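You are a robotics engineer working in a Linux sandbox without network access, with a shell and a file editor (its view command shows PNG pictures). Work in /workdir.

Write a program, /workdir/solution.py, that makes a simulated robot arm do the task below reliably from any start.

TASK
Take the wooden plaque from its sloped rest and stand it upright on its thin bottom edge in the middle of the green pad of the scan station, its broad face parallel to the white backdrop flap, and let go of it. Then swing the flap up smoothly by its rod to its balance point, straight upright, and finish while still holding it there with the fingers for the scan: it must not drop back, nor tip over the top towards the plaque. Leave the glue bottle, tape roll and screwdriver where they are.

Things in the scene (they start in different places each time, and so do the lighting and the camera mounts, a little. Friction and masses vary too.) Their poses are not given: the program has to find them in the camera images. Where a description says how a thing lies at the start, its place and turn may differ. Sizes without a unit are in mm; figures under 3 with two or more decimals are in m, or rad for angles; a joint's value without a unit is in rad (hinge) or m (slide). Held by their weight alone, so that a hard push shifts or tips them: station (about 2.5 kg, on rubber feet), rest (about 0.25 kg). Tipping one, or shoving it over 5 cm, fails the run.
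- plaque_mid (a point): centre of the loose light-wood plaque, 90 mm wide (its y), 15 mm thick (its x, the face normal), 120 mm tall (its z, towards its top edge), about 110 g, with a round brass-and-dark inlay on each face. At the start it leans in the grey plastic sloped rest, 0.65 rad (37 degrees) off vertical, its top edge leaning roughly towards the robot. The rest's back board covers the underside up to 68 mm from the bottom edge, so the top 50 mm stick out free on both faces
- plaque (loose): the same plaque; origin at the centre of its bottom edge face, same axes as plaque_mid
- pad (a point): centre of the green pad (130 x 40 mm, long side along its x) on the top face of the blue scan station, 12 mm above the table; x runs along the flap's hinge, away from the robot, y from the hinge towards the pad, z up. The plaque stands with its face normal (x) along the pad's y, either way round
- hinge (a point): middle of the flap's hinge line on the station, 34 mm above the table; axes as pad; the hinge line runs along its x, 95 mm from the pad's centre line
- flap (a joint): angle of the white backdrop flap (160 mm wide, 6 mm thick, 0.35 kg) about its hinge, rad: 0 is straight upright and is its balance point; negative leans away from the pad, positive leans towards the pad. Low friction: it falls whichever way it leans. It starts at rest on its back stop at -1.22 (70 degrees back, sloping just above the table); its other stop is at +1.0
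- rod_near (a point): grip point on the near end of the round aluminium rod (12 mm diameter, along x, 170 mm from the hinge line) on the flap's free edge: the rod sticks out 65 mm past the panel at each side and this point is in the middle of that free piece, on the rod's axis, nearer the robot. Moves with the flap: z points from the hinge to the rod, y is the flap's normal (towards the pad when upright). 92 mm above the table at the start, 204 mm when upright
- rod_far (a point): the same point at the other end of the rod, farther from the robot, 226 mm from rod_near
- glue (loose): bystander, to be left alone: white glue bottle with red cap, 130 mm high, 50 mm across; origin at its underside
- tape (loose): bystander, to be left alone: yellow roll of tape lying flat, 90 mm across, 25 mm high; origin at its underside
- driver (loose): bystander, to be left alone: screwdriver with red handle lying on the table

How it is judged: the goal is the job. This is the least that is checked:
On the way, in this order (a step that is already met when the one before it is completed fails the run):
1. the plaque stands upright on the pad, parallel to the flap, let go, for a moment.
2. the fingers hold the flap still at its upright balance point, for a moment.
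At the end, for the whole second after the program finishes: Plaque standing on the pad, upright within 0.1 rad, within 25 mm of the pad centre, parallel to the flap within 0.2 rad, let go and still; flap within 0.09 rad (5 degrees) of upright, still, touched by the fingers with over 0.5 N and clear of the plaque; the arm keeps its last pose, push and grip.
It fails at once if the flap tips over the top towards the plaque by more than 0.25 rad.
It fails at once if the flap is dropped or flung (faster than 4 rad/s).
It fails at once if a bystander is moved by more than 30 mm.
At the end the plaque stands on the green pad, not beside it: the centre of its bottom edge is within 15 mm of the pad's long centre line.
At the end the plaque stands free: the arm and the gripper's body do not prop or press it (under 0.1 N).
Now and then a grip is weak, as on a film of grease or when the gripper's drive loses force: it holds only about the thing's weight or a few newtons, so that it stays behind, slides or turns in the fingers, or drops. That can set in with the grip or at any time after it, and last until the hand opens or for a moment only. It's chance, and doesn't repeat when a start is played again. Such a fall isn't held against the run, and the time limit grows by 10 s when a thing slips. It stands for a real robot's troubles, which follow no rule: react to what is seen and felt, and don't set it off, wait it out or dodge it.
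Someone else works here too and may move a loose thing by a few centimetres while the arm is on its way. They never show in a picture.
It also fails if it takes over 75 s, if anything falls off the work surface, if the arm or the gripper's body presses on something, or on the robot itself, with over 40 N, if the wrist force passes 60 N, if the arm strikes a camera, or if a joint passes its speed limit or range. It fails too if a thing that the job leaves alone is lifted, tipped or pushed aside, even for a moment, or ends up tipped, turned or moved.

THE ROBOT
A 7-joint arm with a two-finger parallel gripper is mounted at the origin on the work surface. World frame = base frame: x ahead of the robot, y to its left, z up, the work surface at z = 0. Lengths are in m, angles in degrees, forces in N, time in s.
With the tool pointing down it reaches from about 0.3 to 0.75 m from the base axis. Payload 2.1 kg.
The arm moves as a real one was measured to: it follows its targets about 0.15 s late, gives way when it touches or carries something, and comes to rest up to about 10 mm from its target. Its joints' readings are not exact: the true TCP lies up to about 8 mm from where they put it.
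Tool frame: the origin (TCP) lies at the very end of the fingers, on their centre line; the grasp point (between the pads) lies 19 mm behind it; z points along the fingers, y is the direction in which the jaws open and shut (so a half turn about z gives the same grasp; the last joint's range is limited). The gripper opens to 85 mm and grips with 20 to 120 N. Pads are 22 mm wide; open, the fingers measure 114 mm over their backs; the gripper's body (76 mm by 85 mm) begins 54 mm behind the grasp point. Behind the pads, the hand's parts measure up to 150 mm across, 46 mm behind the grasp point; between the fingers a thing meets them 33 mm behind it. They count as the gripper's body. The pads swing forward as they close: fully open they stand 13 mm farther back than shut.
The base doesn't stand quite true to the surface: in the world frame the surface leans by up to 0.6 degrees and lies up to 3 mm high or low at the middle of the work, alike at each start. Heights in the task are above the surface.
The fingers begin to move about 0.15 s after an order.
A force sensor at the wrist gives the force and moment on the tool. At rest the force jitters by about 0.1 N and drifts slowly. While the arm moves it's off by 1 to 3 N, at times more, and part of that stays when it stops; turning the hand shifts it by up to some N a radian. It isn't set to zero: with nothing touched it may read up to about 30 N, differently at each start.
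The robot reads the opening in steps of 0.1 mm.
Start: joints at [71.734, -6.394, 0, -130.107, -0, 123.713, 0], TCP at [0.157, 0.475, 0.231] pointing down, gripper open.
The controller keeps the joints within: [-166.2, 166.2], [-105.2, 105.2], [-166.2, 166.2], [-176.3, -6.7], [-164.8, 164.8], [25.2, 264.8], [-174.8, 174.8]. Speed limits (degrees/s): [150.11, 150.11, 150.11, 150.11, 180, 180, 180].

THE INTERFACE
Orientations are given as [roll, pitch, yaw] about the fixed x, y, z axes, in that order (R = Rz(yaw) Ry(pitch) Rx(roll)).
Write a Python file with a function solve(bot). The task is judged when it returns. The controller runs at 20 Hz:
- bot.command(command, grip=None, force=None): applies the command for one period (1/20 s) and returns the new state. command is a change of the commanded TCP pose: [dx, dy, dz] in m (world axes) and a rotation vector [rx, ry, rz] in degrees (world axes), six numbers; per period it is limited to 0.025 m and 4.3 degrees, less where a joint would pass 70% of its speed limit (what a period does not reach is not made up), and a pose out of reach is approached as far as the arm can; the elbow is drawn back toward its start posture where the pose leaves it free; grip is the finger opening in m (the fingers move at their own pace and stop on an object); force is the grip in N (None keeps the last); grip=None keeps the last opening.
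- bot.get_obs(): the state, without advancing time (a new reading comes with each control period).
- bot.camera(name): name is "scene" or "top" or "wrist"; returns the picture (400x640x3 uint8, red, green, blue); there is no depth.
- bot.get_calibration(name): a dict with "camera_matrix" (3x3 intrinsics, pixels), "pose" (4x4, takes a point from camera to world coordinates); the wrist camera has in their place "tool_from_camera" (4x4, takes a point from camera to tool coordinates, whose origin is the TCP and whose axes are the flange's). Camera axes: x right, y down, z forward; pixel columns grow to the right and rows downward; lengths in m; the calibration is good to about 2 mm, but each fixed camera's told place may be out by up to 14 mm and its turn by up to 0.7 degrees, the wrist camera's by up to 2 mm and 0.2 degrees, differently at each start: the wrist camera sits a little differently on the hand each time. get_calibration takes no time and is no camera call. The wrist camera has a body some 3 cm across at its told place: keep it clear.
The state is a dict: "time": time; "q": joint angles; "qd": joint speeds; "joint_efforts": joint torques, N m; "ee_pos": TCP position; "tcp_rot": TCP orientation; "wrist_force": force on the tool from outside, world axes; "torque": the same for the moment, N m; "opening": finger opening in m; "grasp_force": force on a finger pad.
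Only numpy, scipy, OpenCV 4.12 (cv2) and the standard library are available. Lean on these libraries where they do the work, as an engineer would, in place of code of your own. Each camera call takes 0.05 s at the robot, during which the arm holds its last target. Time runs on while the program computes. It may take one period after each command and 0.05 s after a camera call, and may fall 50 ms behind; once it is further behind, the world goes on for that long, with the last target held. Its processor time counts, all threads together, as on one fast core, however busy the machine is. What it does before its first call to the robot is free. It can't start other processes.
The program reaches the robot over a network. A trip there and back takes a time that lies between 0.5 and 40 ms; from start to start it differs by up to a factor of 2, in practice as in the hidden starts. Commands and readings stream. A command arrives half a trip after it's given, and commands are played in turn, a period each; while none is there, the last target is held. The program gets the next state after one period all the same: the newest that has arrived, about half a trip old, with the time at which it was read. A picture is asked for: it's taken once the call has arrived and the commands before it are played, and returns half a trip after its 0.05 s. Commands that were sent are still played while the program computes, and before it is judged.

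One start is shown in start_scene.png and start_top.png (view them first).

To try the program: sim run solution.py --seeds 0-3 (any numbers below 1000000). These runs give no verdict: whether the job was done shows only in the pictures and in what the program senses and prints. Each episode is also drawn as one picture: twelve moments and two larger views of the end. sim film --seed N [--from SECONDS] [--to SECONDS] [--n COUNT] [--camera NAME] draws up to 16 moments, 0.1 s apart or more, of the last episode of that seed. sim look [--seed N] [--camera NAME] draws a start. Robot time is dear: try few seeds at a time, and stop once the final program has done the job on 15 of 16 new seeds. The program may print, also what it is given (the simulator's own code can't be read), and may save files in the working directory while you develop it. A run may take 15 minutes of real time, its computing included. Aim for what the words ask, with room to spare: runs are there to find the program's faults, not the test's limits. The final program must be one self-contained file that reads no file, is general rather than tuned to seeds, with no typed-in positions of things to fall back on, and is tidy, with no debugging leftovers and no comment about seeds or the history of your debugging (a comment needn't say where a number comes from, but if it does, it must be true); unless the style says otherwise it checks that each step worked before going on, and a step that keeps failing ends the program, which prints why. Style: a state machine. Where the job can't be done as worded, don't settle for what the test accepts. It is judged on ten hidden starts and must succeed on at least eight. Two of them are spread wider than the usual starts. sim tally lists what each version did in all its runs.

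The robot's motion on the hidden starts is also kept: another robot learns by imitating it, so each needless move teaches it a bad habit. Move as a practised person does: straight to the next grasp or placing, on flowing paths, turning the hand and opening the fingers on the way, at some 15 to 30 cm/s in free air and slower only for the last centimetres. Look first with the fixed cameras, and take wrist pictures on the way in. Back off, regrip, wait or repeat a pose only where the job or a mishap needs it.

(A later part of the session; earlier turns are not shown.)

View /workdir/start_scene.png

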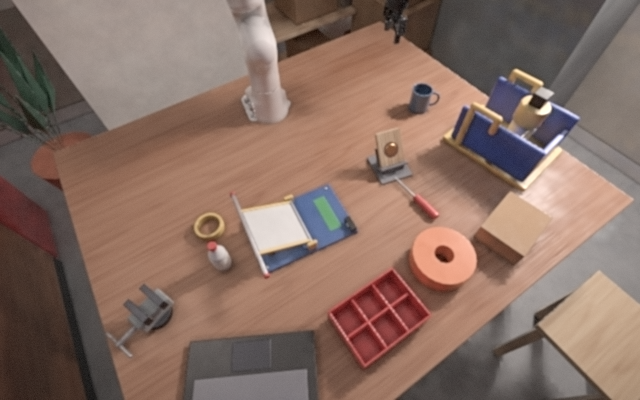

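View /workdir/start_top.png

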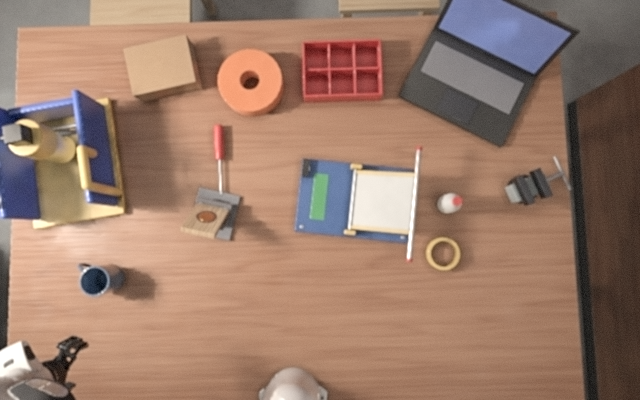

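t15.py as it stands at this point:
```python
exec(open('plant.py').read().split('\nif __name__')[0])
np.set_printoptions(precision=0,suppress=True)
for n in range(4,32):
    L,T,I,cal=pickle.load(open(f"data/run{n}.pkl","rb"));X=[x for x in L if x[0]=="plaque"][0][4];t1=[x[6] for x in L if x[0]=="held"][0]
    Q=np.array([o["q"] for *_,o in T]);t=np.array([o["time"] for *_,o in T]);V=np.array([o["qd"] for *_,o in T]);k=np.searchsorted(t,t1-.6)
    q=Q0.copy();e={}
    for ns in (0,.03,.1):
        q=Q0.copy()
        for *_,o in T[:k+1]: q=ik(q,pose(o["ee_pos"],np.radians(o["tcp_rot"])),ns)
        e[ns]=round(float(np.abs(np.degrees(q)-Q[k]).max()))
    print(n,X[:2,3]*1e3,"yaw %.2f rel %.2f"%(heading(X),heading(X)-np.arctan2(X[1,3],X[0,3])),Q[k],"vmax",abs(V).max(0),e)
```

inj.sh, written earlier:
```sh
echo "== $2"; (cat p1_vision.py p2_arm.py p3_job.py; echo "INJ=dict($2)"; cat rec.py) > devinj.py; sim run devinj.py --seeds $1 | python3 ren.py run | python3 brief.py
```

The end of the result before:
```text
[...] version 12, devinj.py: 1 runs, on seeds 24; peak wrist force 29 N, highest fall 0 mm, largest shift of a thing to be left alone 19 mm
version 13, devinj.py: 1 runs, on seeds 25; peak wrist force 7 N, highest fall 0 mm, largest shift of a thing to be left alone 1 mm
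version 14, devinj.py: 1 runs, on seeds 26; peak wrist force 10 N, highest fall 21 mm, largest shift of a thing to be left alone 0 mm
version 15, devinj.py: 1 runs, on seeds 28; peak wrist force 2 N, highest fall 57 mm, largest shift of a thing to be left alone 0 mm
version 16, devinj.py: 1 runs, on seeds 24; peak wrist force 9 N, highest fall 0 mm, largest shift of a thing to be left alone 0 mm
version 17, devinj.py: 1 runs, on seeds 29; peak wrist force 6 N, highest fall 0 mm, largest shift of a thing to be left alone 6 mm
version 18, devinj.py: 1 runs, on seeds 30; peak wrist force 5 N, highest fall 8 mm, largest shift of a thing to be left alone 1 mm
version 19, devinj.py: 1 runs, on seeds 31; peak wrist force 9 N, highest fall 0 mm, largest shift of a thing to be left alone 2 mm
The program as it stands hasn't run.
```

```bash
cd /workdir && sed -n 355,695p solution.py
```

```bash
cd /workdir && python3 t15.py; head -5 ident.py; cat rec.py inj.sh brief.py; grep -n "LOG(\|print(\"\(contact\|placed\|release\)" p?_*.py
```

```text
    for pixels in view.blobs(cv2.morphologyEx(grey, cv2.MORPH_OPEN, np.ones((4, 4))), 100):
        centre, size, _ = cv2.minAreaRect(view.on_level(pixels, 0.01)[:, :2].astype(np.float32))
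        if 0.07 < max(size) < 0.3 and min(size) < 0.16 and centre[0] > 0.2 and np.hypot(*centre) < 0.85:
            guess = pose((*centre, LEDGE_HEIGHT), (0, -LEAN, 0))
            reach = 0.03 + np.abs(np.array(size) - 0.12).max() / 2
            found = search_level(view, PLAQUE_AND_REST, guess, reach, 0.8, 0.008)
            best = max(best, found, key=lambda item: item[0])
    if best[1] is None:
        return None
    T, share = fit(view, PLAQUE, best[1], [0.004, 0.004, 0.001, 0, 0, 0.04], (3, 2))
    return T if share > 0.6 else None


def find_rod_cap(view, expected):
    """The red cap on the rod's end nearest to where it is expected, at that height; or None."""
    caps = [view.on_level(pixels.mean(0), expected[2]) for pixels in view.blobs(view.colour[..., 2] < -0.2, 25)]
    cap = min(caps, key=lambda point: np.linalg.norm(point - expected), default=None)
    return cap if cap is not None and np.linalg.norm(cap - expected) < 0.055 else None


def track_station(view, guess, reach):
    """The station's level pose within `reach` of a guess, from the wrist camera; or None."""
    _, guess = search_level(view, STATION, guess, reach, 0, 0.006)
    T, share = fit(view, STATION, guess, [0.005, 0.005, 0.006, 0.015, 0.015, 0.03], (10, 6, 4, 3))
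    return pose(T[:3, 3], (0, 0, heading(T))) if share > 0.4 else None


def fit_plaque(view, guess, in_rest, turn=0.05):
    """Refine a close guess of the plaque's pose; returns it and the share of edges that agree."""
    return fit(view, LEANING_PLAQUE if in_rest else PLAQUE, guess, [0.004, 0.004, 0.002, 0.012, 0.012, turn])


def track_plaque(view, guess, in_rest, close=False, turn=0.13):
    """The pose of the free plaque within some centimetres of a guess, from the wrist camera; or None.

    A `close` guess is tried as it is first, and kept if it fits well.
    """
    fits = [fit_plaque(view, guess, in_rest, 0.4 * turn)] if close else []
    if not close or fits[0][1] < 0.93:
        _, guess = search_level(view, PLAQUE_AND_REST if in_rest else PLAQUE, guess, 0.056, turn, 0.008)
        if in_rest:     # the rest's plate gives the distance better than the plaque seen edge-on
            by_rest, share = fit(view, REST, guess, [0.008, 0.008, 0.008, 0.005, 0.005, 0.05], (12, 6, 3))
            guess = by_rest if share > 0.4 else guess
        fits += [fit_plaque(view, guess @ pose((0, y, 0)), in_rest, 0.4 * turn) for y in (0, -0.007, 0.007)]
    T, share = max(fits, key=lambda item: item[1])
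    return T if share > 0.6 else None


def find_upright_plaque(view, near, reach):
    """A plaque standing within `reach` of a pose, at that pose's height and at any turn; or None."""
    guess = pose(near[:3, 3], (0, 0, heading(near)))
    _, guess = search_level(view, PLAQUE, guess, reach, np.pi / 2, 0.007)
    T, share = fit(view, PLAQUE, guess, [0.005, 0.005, 0.005, 0.01, 0.01, 0.05], (3, 2))
    return T if share > 0.6 else None


class GripWatch:
    """Follows the plaque between the pads by the wood grain on its top edge.

    `held` is the plaque's pose in the tool frame.  It can slide along the fingers and turn
    about the middle of the pads, which stretches and shifts the grain in the wrist picture.
    """

    STRIP = grid([0], np.arange(-WIDE / 2 - 0.0025, 0.004, 0.0006), [TALL])
    SLIPS = np.array([pose((0, 0, slide - 0.019), (0, turn, 0)) @ pose((0, 0, 0.019))
                      for slide, turn in grid(np.arange(-0.008, 0.036, 0.001), span(0.3, 0.015))])
    PALM_ROW = 338

    def __init__(self, view, held):
        self.held = held
        self.pattern = self.grain(view, np.eye(4)[None])[0]

    def grain(self, view, slips):
        points = transform(self.held, self.STRIP)
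        column = int(view.project(transform(view.tool, points.mean(0)))[0])
        line = view.colour[:self.PALM_ROW, column - 9:column + 10].mean(1) @ [1, -1, 4]
        stripes = np.tanh((gaussian_filter1d(line, 1) - gaussian_filter1d(line, 3.5)) / 0.03)
        h = (view.projection @ view.tool @ slips)[:, 1:] @ np.insert(points, 3, 1, axis=1).T
        patterns = np.interp(h[:, 0] / h[:, 1], np.arange(self.PALM_ROW), stripes, 0, 0)
        return patterns / (np.linalg.norm(patterns, axis=1, keepdims=True) + 1e-6)

    def slipped(self, view):
        """Update `held` from a new picture; True if the plaque has moved since the last one."""
        matches = self.grain(view, self.SLIPS) @ self.pattern
        unmoved = self.grain(view, np.eye(4)[None])[0] @ self.pattern
        candidate = self.SLIPS[matches.argmax()] @ self.held
        change = difference(candidate, self.held)
        # A shadow passing over the grain can mimic a slip, so the outline has to agree too.
        stay, move = (search(view, PLAQUE, [view.tool @ T], np.zeros((1, 3)), 0.003)[0] for T in (self.held, candidate))
        has_moved = matches.max() > max(0.55, unmoved + 0.15) and move > stay - 0.02
        if has_moved:
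            self.held = candidate
        self.pattern = self.grain(view, np.eye(4)[None])[0]
        return has_moved and (abs(change[2]) > 0.0035 or abs(change[4]) > 0.05)


# ---------------------------------------------------------------- motion

PERIOD = 0.05
LAG = 0.18                      # by which the arm follows its commands
SPEED, TURN_RATE = 0.29, 1.3    # peaks in free air
TRIM_LIMIT = np.array([0.015] * 3 + [0.09] * 3)
BRIDGE = 1.6 * PERIOD           # stride of the ticks before and after a picture
KNOCK = 18.0                    # N at the wrist that no step of the job needs

# The arm's links as (a, d, alpha), and a spring-and-friction model fitted to its logged motion.
LINKS = ((0, 0.333, 0), (0, 0, -np.pi / 2), (0, 0.316, np.pi / 2), (0.0825, 0, np.pi / 2),
         (-0.0825, 0.384, -np.pi / 2), (0, 0, np.pi / 2), (0.088, 0.107, np.pi / 2))
LINK_POSES = [pose((a, 0, 0), (alpha, 0, 0)) @ pose((0, 0, d)) for a, d, alpha in LINKS]
JOINT_STIFFNESS = np.diag([40, 30, 50, 25, 35, 25, 10])
FLANGE_STIFFNESS = np.diag([750, 750, 750, 15, 15, 15])
JOINT_FRICTION = np.array([1.0, 1.3, 0.65, 0.7, 1.0, 0.85, 0.4])
JOINT_STEP = 0.62 * PERIOD * np.radians([150] * 4 + [180] * 3)

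# `ease` maps a share of the duration to a share of the way; `path` moves a pose that far.
Stroke = namedtuple("Stroke", "start duration ease path")


def minimum_jerk(s):
    return s ** 3 * (10 - 15 * s + 6 * s * s)


def stroke_time(delta):
    """A minimum-jerk stroke peaks at 1.875 times its mean speed."""
    return max(0.45, 1.875 * np.linalg.norm(delta[:3]) / SPEED, 1.875 * np.linalg.norm(delta[3:]) / TURN_RATE)


def pose_at(history, time):
    """Interpolate in a list of (time, pose), oldest first."""
    later = history[-1]
    for earlier in reversed(history):
        if earlier[0] <= time:
            share = min((time - earlier[0]) / max(later[0] - earlier[0], 1e-6), 1)
            return moved(earlier[1], share * difference(later[1], earlier[1]))
        later = earlier
    return later[1]


def jacobians(degrees, tcp):
    """The arm's Jacobians at the TCP and at the flange."""
    frames, T = [], np.eye(4)
    for link, angle in zip(LINK_POSES, np.radians(degrees)):
        T = T @ link @ moved(np.eye(4), [0, 0, 0, 0, 0, angle])
        frames.append(T)
    axes, origins = np.array(frames)[:, :3, 2], np.array(frames)[:, :3, 3]
    return [np.vstack([np.cross(axes, point - origins).T, axes.T]) for point in (tcp, origins[-1])]


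class Knock(Exception):
    """The hand has run into something."""


class Arm:
    """Plays overlapping strokes, leading against joint friction and trimming out what error is left."""

    def __init__(self, bot):
        self.bot = bot
        self.calibration = {name: bot.get_calibration(name) for name in ("scene", "top", "wrist")}
        self.readings, self.strokes = [], []
        self.take_reading(bot.get_obs())
        self.base = self.goal = self.sent = self.tool
        self.references = [(self.state["time"], self.tool)]
        self.force_zero, self.guarded = self.state["wrist_force"], True
        self.clock, self.stride = 0.0, PERIOD
        self.trim = np.zeros(6)
        self.trimmed = 1.0              # 0 for the freedoms in which the hand is not free to move
        self.opening = self.force = None

    def take_reading(self, state):
        self.state = state
        self.tool = pose(state["ee_pos"], np.radians(state["tcp_rot"]))
        self.readings = self.readings[-20:] + [(state["time"], self.tool)]

    def reference(self):
        T = self.base
        for stroke in self.strokes:
            T = stroke.path(T, stroke.ease(ramp(self.clock, stroke.start, stroke.start + stroke.duration)))
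        return T

    def follow(self, path, duration, delay=0.0, ease=minimum_jerk):
        self.strokes.append(Stroke(self.clock + delay, duration, ease, path))
        self.goal = path(self.goal, 1.0)

    def go(self, goal, duration=None, delay=0.0, pivot=np.eye(4)):
        """Add a straight stroke of the `pivot` frame that takes the tool to `goal`; returns its duration."""
        delta, unpivot = difference(goal @ pivot, self.goal @ pivot), np.linalg.inv(pivot)
        if duration is None:
            duration = stroke_time(delta)
        self.follow(lambda T, share: moved(T @ pivot, share * delta) @ unpivot, duration, delay)
        return duration

    def steer(self, goal, pivot=np.eye(4)):
        """Blend a corrected goal into the motion under way; returns the length of the correction."""
        error = difference(goal @ pivot, self.goal @ pivot)
        length = np.linalg.norm(error[:3])
        self.go(goal, stroke_time(error) + 4 * length, pivot=pivot)
        return length

    def descend(self, depth, speed):
        """Add a steady descent, to be ended by `stop_descent`."""
        self.follow(lambda T, share: shifted(T, -share * depth * UP), depth / speed, ease=float)

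    def stop_descent(self):
        """Stay at the height at which the hand has met something."""
        reference = self.reference()
        self.halt(shifted(reference, UP * (self.tool[2, 3] - reference[2, 3] - self.trim[2])))
        self.trimmed = 0

    def halt(self, at=None):
        """Drop what is left of the strokes."""
        self.base = self.goal = self.reference() if at is None else at
        self.strokes = []

    def remaining(self):
        return max((s.start + s.duration - self.clock for s in self.strokes), default=0.0)

    def grip(self, opening, force=None):
        self.opening, self.force = opening, force or self.force

    def tick(self):
        before, load_before = self.reference(), self.load()
        stride, self.stride = self.stride, PERIOD
        self.clock += stride
        while self.strokes and self.strokes[0].start + self.strokes[0].duration <= self.clock:
            self.base = self.strokes.pop(0).path(self.base, 1.0)
        reference = self.reference()

        at_tcp, at_flange = jacobians(self.state["q"], self.tool[:3, 3])
        to_joints = np.linalg.pinv(at_tcp)
        friction = JOINT_FRICTION * np.tanh(to_joints @ difference(reference, before) / stride / 0.02)
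        lead = at_tcp @ np.linalg.solve(JOINT_STIFFNESS + at_flange.T @ FLANGE_STIFFNESS @ at_flange, friction)
        step = difference(moved(reference, self.trim + lead), self.sent)
        step /= max(1, np.linalg.norm(step[:3]) / 0.024, np.linalg.norm(step[3:]) / 0.073,
                    *np.abs(to_joints @ step) / JOINT_STEP)
        self.sent = moved(self.sent, step)
        self.take_reading(self.bot.command(np.r_[step[:3], np.degrees(step[3:])], self.opening, self.force))

        now = self.state["time"]
        self.references = self.references[-20:] + [(now, reference)]
        slow = ramp(np.linalg.norm(difference(reference, pose_at(self.references, now - 0.35))[:3]), 0.03, 0.01)
        miss = difference(pose_at(self.references, now - LAG), self.tool)
        self.trim = np.clip(self.trim + 0.12 * slow * self.trimmed * miss, -TRIM_LIMIT, TRIM_LIMIT)
        if self.guarded and min(np.linalg.norm([load_before, self.load()], axis=1)) > KNOCK:
            raise Knock

    def load(self):
        return self.state["wrist_force"] - self.force_zero

    def run(self, seconds, until=lambda: False):
        end = self.clock + seconds
        while self.clock < end - 1e-6 and not until():
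            self.tick()

    def settle(self):
        """Finish the strokes, then wait briefly if the hand is not yet near its goal."""
        def near():
            error = difference(self.goal, self.tool)
            return np.linalg.norm(error[:3]) < 0.005 and np.linalg.norm(error[3:]) < 0.05

        self.run(self.remaining())
        self.run(0.6, until=near)

    def view(self, name="wrist"):
        """Take a picture; the ticks around it are longer, to bridge the time for which it holds the arm."""
        if self.strokes:
            self.stride = BRIDGE
            self.tick()
            self.stride = BRIDGE
        image, calibration = self.bot.camera(name), self.calibration[name]
        self.take_reading(self.bot.get_obs())
        if name != "wrist":
            return View(image, calibration["camera_matrix"], calibration["pose"])
        tool = pose_at(self.readings, self.state["time"] - PERIOD)
        return View(image, calibration["camera_matrix"], tool @ calibration["tool_from_camera"],
                    tool, self.state["opening"])


# ---------------------------------------------------------------- the job

GRASP_DEPTH = 0.039             # of the fingertips below the plaque's top edge
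PLAQUE_GRASP = pose((0, 0, TALL - GRASP_DEPTH), (np.pi, 0, np.pi / 2))
STANDOFF = pose((0, 0, -GRASP_DEPTH - 0.055))
ON_PAD = pose(rpy=(0, 0, -np.pi / 2))
HOVER = 0.020                   # of the plaque above the pad, where carrying hands over to setting down
ROD_DEPTH = 0.024               # of the fingertips below the rod's axis
ROD_DRAG = 0.025                # flap angle by which the rod's friction in the pads holds the hand back
PLAQUE_OPENING, ROD_OPENING = 0.05, 0.044
PLAQUE_FORCE, ROD_FORCE, FULL_FORCE, WEAK_FORCE = 60, 25, 120, 10
LEVEL_ONLY = np.array([1, 1, 0, 1, 1, 1])
TRIES = 4


class GiveUp(Exception):
    """A step keeps failing, or the job cannot go on."""


class Job:
    """Each state is a method that does one step, checks it, and returns the next state.

    survey > reach_plaque > straddle_plaque > grip_plaque > lift > carry > set_down > release
    > reach_rod > grip_rod > swing > hold; the other states deal with mishaps.
    """

    def __init__(self, bot):
        self.arm = Arm(bot)
        self.failures = Counter()
        self.station = self.plaque = None       # poses in the world
        self.in_rest = True
        self.watch = None                       # while the plaque is in the fingers
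        self.interrupted = None                 # the state in which the hand last ran into something

    def run(self):
        state = self.survey
        while state is not None:
            print(f"{self.arm.state['time']:5.1f} s  {state.__name__}")
            try:
                state = state()
            except Knock:
                self.arm.halt(self.arm.tool)
                self.interrupted = state
                state = self.retry("the hand ran into something", self.back_off)

    def retry(self, reason, state):
        self.failures[reason] += 1
        if self.failures[reason] >= TRIES:
            raise GiveUp(f"{reason} ({TRIES} times)")
        print(f"         {reason}")
        return state

    # ---- the plaque

    def survey(self):
        for name in ("top", "scene"):
            view = self.arm.view(name)
            if self.station is None:
                self.station = find_station(view)
            if self.plaque is None:
                self.plaque = find_plaque_in_rest(view)
            if self.station is not None and self.plaque is not None:
                return self.reach_plaque
        return self.retry("the fixed cameras do not show both station and plaque", self.survey)
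```

```text
4 [494. 325.] yaw -0.20 rel -0.78 [  50.   10.   -7. -138.  -76.  151.   33.] vmax [30. 29. 19. 39. 70. 26. 30.] {0: 3, 0.03: 8, 0.1: 11}
5 [450. 233.] yaw -0.29 rel -0.77 [  41.   -0.   -1. -151.  -80.  149.   39.] vmax [29. 42. 27. 48. 67. 48. 58.] {0: 5, 0.03: 10, 0.1: 14}
6 [560. 254.] yaw -0.10 rel -0.52 [  35.   10.   -7. -137.  -91.  161.   29.] vmax [34. 31. 20. 43. 70. 36. 32.] {0: 7, 0.03: 12, 0.1: 15}
7 [452. 273.] yaw 0.23 rel -0.31 [  30.   -1.    0. -151. -120.  168.   45.] vmax [ 60.  40.  23.  48. 102.  54.  68.] {0: 4, 0.03: 17, 0.1: 22}
8 [585. 342.] yaw -0.08 rel -0.60 [  47.   19.  -13. -126.  -75.  162.   20.] vmax [26. 29. 12. 22. 64. 29. 31.] {0: 4, 0.03: 9, 0.1: 14}
9 [540. 361.] yaw 0.28 rel -0.31 [  33.   15.   -2. -130. -104.  172.   27.] vmax [33. 32. 15. 36. 80. 50. 46.] {0: 12, 0.03: 11, 0.1: 8}
10 [472. 263.] yaw 0.25 rel -0.26 [  30.    1.   -3. -148. -125.  169.   47.] vmax [ 62.  40.  21.  47. 114.  55.  76.] {0: 6, 0.03: 16, 0.1: 18}
11 [481. 208.] yaw -0.22 rel -0.63 [  33.    0.   -1. -150.  -90.  154.   38.] vmax [34. 40. 31. 48. 63. 46. 56.] {0: 6, 0.03: 12, 0.1: 17}
12 [563. 249.] yaw -0.24 rel -0.66 [  40.   12.  -10. -136.  -81.  158.   28.] vmax [23. 29. 13. 28. 60. 25. 27.] {0: 6, 0.03: 11, 0.1: 14}
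13 [480. 270.] yaw -0.32 rel -0.83 [  47.    6.   -5. -142.  -73.  148.   34.] vmax [26. 28. 21. 37. 63. 26. 30.] {0: 4, 0.03: 8, 0.1: 11}
14 [487. 221.] yaw 0.15 rel -0.28 [  26.    1.   -3. -148. -125.  169.   46.] vmax [50. 40. 30. 39. 75. 49. 76.] {0: 6, 0.03: 20, 0.1: 21}
15 [555. 248.] yaw -0.05 rel -0.47 [  33.   10.   -6. -138.  -93.  163.   30.] vmax [33. 32. 13. 37. 68. 69. 36.] {0: 8, 0.03: 13, 0.1: 15}
16 [520. 302.] yaw 0.24 rel -0.28 [  26.    9.    2. -138. -112.  172.   34.] vmax [46. 35. 15. 34. 79. 51. 62.] {0: 11, 0.03: 14, 0.1: 13}
17 [524. 316.] yaw 0.09 rel -0.46 [  38.   10.   -5. -138.  -96.  164.   31.] vmax [35. 32. 13. 32. 79. 37. 36.] {0: 7, 0.03: 11, 0.1: 13}
18 [482. 222.] yaw 0.09 rel -0.34 [  28.   -2.   -2. -152. -110.  166.   39.] vmax [47. 39. 19. 37. 72. 41. 62.] {0: 6, 0.03: 17, 0.1: 22}
19 [517. 224.] yaw 0.04 rel -0.37 [  25.    5.   -1. -144. -112.  167.   40.] vmax [45. 35. 13. 35. 73. 40. 59.] {0: 10, 0.03: 16, 0.1: 18}
20 [481. 274.] yaw 0.33 rel -0.19 [  26.    4.    1. -143. -138.  174.   55.] vmax [61. 35. 24. 41. 99. 57. 78.] {0: 10, 0.03: 14, 0.1: 10}
21 [448. 207.] yaw -0.25 rel -0.68 [  35.   -4.   -0. -155.  -87.  153.   39.] vmax [29. 35. 26. 34. 60. 28. 38.] {0: 6, 0.03: 11, 0.1: 16}
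22 [479. 263.] yaw 0.23 rel -0.27 [  27.    3.   -0. -145. -129.  171.   50.] vmax [51. 37. 32. 40. 84. 52. 73.] {0: 8, 0.03: 15, 0.1: 15}
23 [551. 361.] yaw -0.18 rel -0.76 [  53.   18.  -12. -126.  -69.  154.   23.] vmax [26. 30. 12. 38. 58. 24. 23.] {0: 2, 0.03: 7, 0.1: 11}
24 [486. 363.] yaw -0.27 rel -0.92 [  58.   14.   -9. -131.  -65.  146.   30.] vmax [26. 27. 20. 15. 70. 33. 33.] {0: 1, 0.03: 4, 0.1: 8}
25 [486. 231.] yaw 0.21 rel -0.23 [  26.    1.   -3. -148. -124.  171.   44.] vmax [55. 38. 20. 42. 83. 50. 80.] {0: 6, 0.03: 16, 0.1: 21}
26 [484. 184.] yaw -0.20 rel -0.56 [  30.   -1.   -2. -152.  -95.  157.   39.] vmax [35. 36. 34. 33. 57. 37. 44.] {0: 6, 0.03: 13, 0.1: 18}
27 [539. 329.] yaw -0.20 rel -0.75 [  50.   15.  -10. -131.  -74.  154.   27.] vmax [25. 27. 16. 23. 62. 27. 29.] {0: 3, 0.03: 8, 0.1: 11}
28 [491. 241.] yaw 0.31 rel -0.15 [  28.    3.   -5. -143. -149.  174.   64.] vmax [ 73.  34.  23.  41. 122.  57.  91.] {0: 11, 0.03: 14, 0.1: 8}
29 [527. 286.] yaw -0.06 rel -0.56 [  39.    9.   -6. -139.  -90.  160.   31.] vmax [31. 32. 15. 28. 69. 32. 30.] {0: 6, 0.03: 10, 0.1: 14}
30 [557. 297.] yaw -0.23 rel -0.72 [  47.   14.   -9. -132.  -74.  153.   28.] vmax [22. 28. 23. 18. 58. 30. 33.] {0: 4, 0.03: 9, 0.1: 13}
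31 [468. 361.] yaw -0.20 rel -0.86 [  56.   11.   -7. -136.  -70.  148.   33.] vmax [24. 26. 19. 22. 69. 31. 33.] {0: 1, 0.03: 5, 0.1: 8}
exec(open("dev.py").read())
exec(open("p2_arm.py").read())
DH=[(0,.333,0),(0,0,-np.pi/2),(0,.316,np.pi/2),(.0825,0,np.pi/2),(-.0825,.384,-np.pi/2),(0,0,np.pi/2),(.088,0,np.pi/2)]
def fk(q):
    T=np.eye(4);F=[]

import pickle
_L=[];_T=[];_I=[]
np.set_printoptions(precision=4,suppress=True,linewidth=200)
def LOG(tag,view,edges,T,*a):
    a_,b_,_,_=view.visible_edges(edges,T)
    _L.append((tag,len(_I)-1,view.project(a_),view.project(b_),T,a,_I[-1][2]["time"]))
class _Bot:
    def __init__(s,b): s.b=b; s.get_calibration=b.get_calibration
    def command(s,c,grip=None,force=None):
        grip=_inject(s.b.get_obs(),grip)
        o=s.b.command(c,grip,force)
        if _S.get("on") and INJ.get("spoof"): o=dict(o,grasp_force=55.,opening=min(o["opening"],.0150) if INJ["spoof"]>1 else o["opening"])
        _T.append((np.array(c),grip,force,o));return o
    def get_obs(s):
        o=s.b.get_obs()
        return dict(o,grasp_force=55.) if _S.get("on") and INJ.get("spoof") else o
    def camera(s,n):
        im=s.b.camera(n);_I.append((n,im,s.b.get_obs()));return im
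_solve=solve
def solve(bot):
    b=_Bot(bot)
    try: _solve(b)
    except Exception:
        import traceback;print(traceback.format_exc())
    b.camera("top");b.camera("scene");b.camera("wrist")
    cal={n:bot.get_calibration(n) for n in ("top","scene","wrist")}
    k="%06d"%(int(abs(cal["top"]["pose"][0,3])*1e8)%1000000)
    pickle.dump((_L,_T,_I,cal),open(f"data/k{k}.pkl","wb"));print("KEY",k)

_S={}
INJ=globals().get("INJ",{})
def _inject(o,grip):
    if not INJ or _S.get("over"): return grip
    f=sys._getframe();names=set()
    while f: names.add(f.f_code.co_name);f=f.f_back
    if INJ["state"] in names: _S.setdefault("t0",o["time"])
    if "t0" not in _S or o["time"]<_S["t0"]+INJ["after"]: return grip
    _S["n"]=_S.get("n",0)+1
    if grip>0 or _S["n"]>INJ["ticks"]: _S["over"]=True;_S["on"]=False;return grip
    if not _S.get("on"): print("INJECT",o["time"])
    _S["on"]=True
    return INJ["grip"]
import sys
echo "== $2"; (cat p1_vision.py p2_arm.py p3_job.py; echo "INJ=dict($2)"; cat rec.py) > devinj.py; sim run devinj.py --seeds $1 | python3 ren.py run | python3 brief.py
import sys,re
N="survey reach_plaque straddle_plaque grip_plaque lift carry set_down release reach_rod grip_rod swing hold".split()
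for l in sys.stdin:
    m=re.match(r"\s+([\d.]+) s  (\w+)",l)
    if m: print(" %s@%s"%(m.group(2),m.group(1)),end="")
    elif "drawn" in l or "printed:" in l: pass
    elif l.startswith("seed"): print("\n"+l.strip(),end="")
    elif "peaks" in l: print(" "+l.split("limit):")[1].strip())
    else: print("\n     "+l.strip())
p1_vision.py:379:    LOG("station", view, STATION, T, share)
p1_vision.py:401:    LOG("plaque", view, PLAQUE, T, [f[1] for f in fits])
p1_vision.py:410:    LOG("upright", view, PLAQUE, T, sc, share)
p1_vision.py:447:        LOG("held", view, PLAQUE, view.tool @ candidate, unmoved, matches.max(), change[[2, 4]], stay, move)
p3_job.py:157:                print("contact", (np.linalg.inv(self.station) @ arm.tool @ watch.held)[:3, 3], difference(self.plaque, self.station @ ON_PAD)[3:], np.round(forces[-6:], 1))
p3_job.py:185:        print("release share", share)
p3_job.py:343:        LOG("cap", view, STATION, self.station, cap - expected)
p3_job.py:351:        print("placed", error)
```

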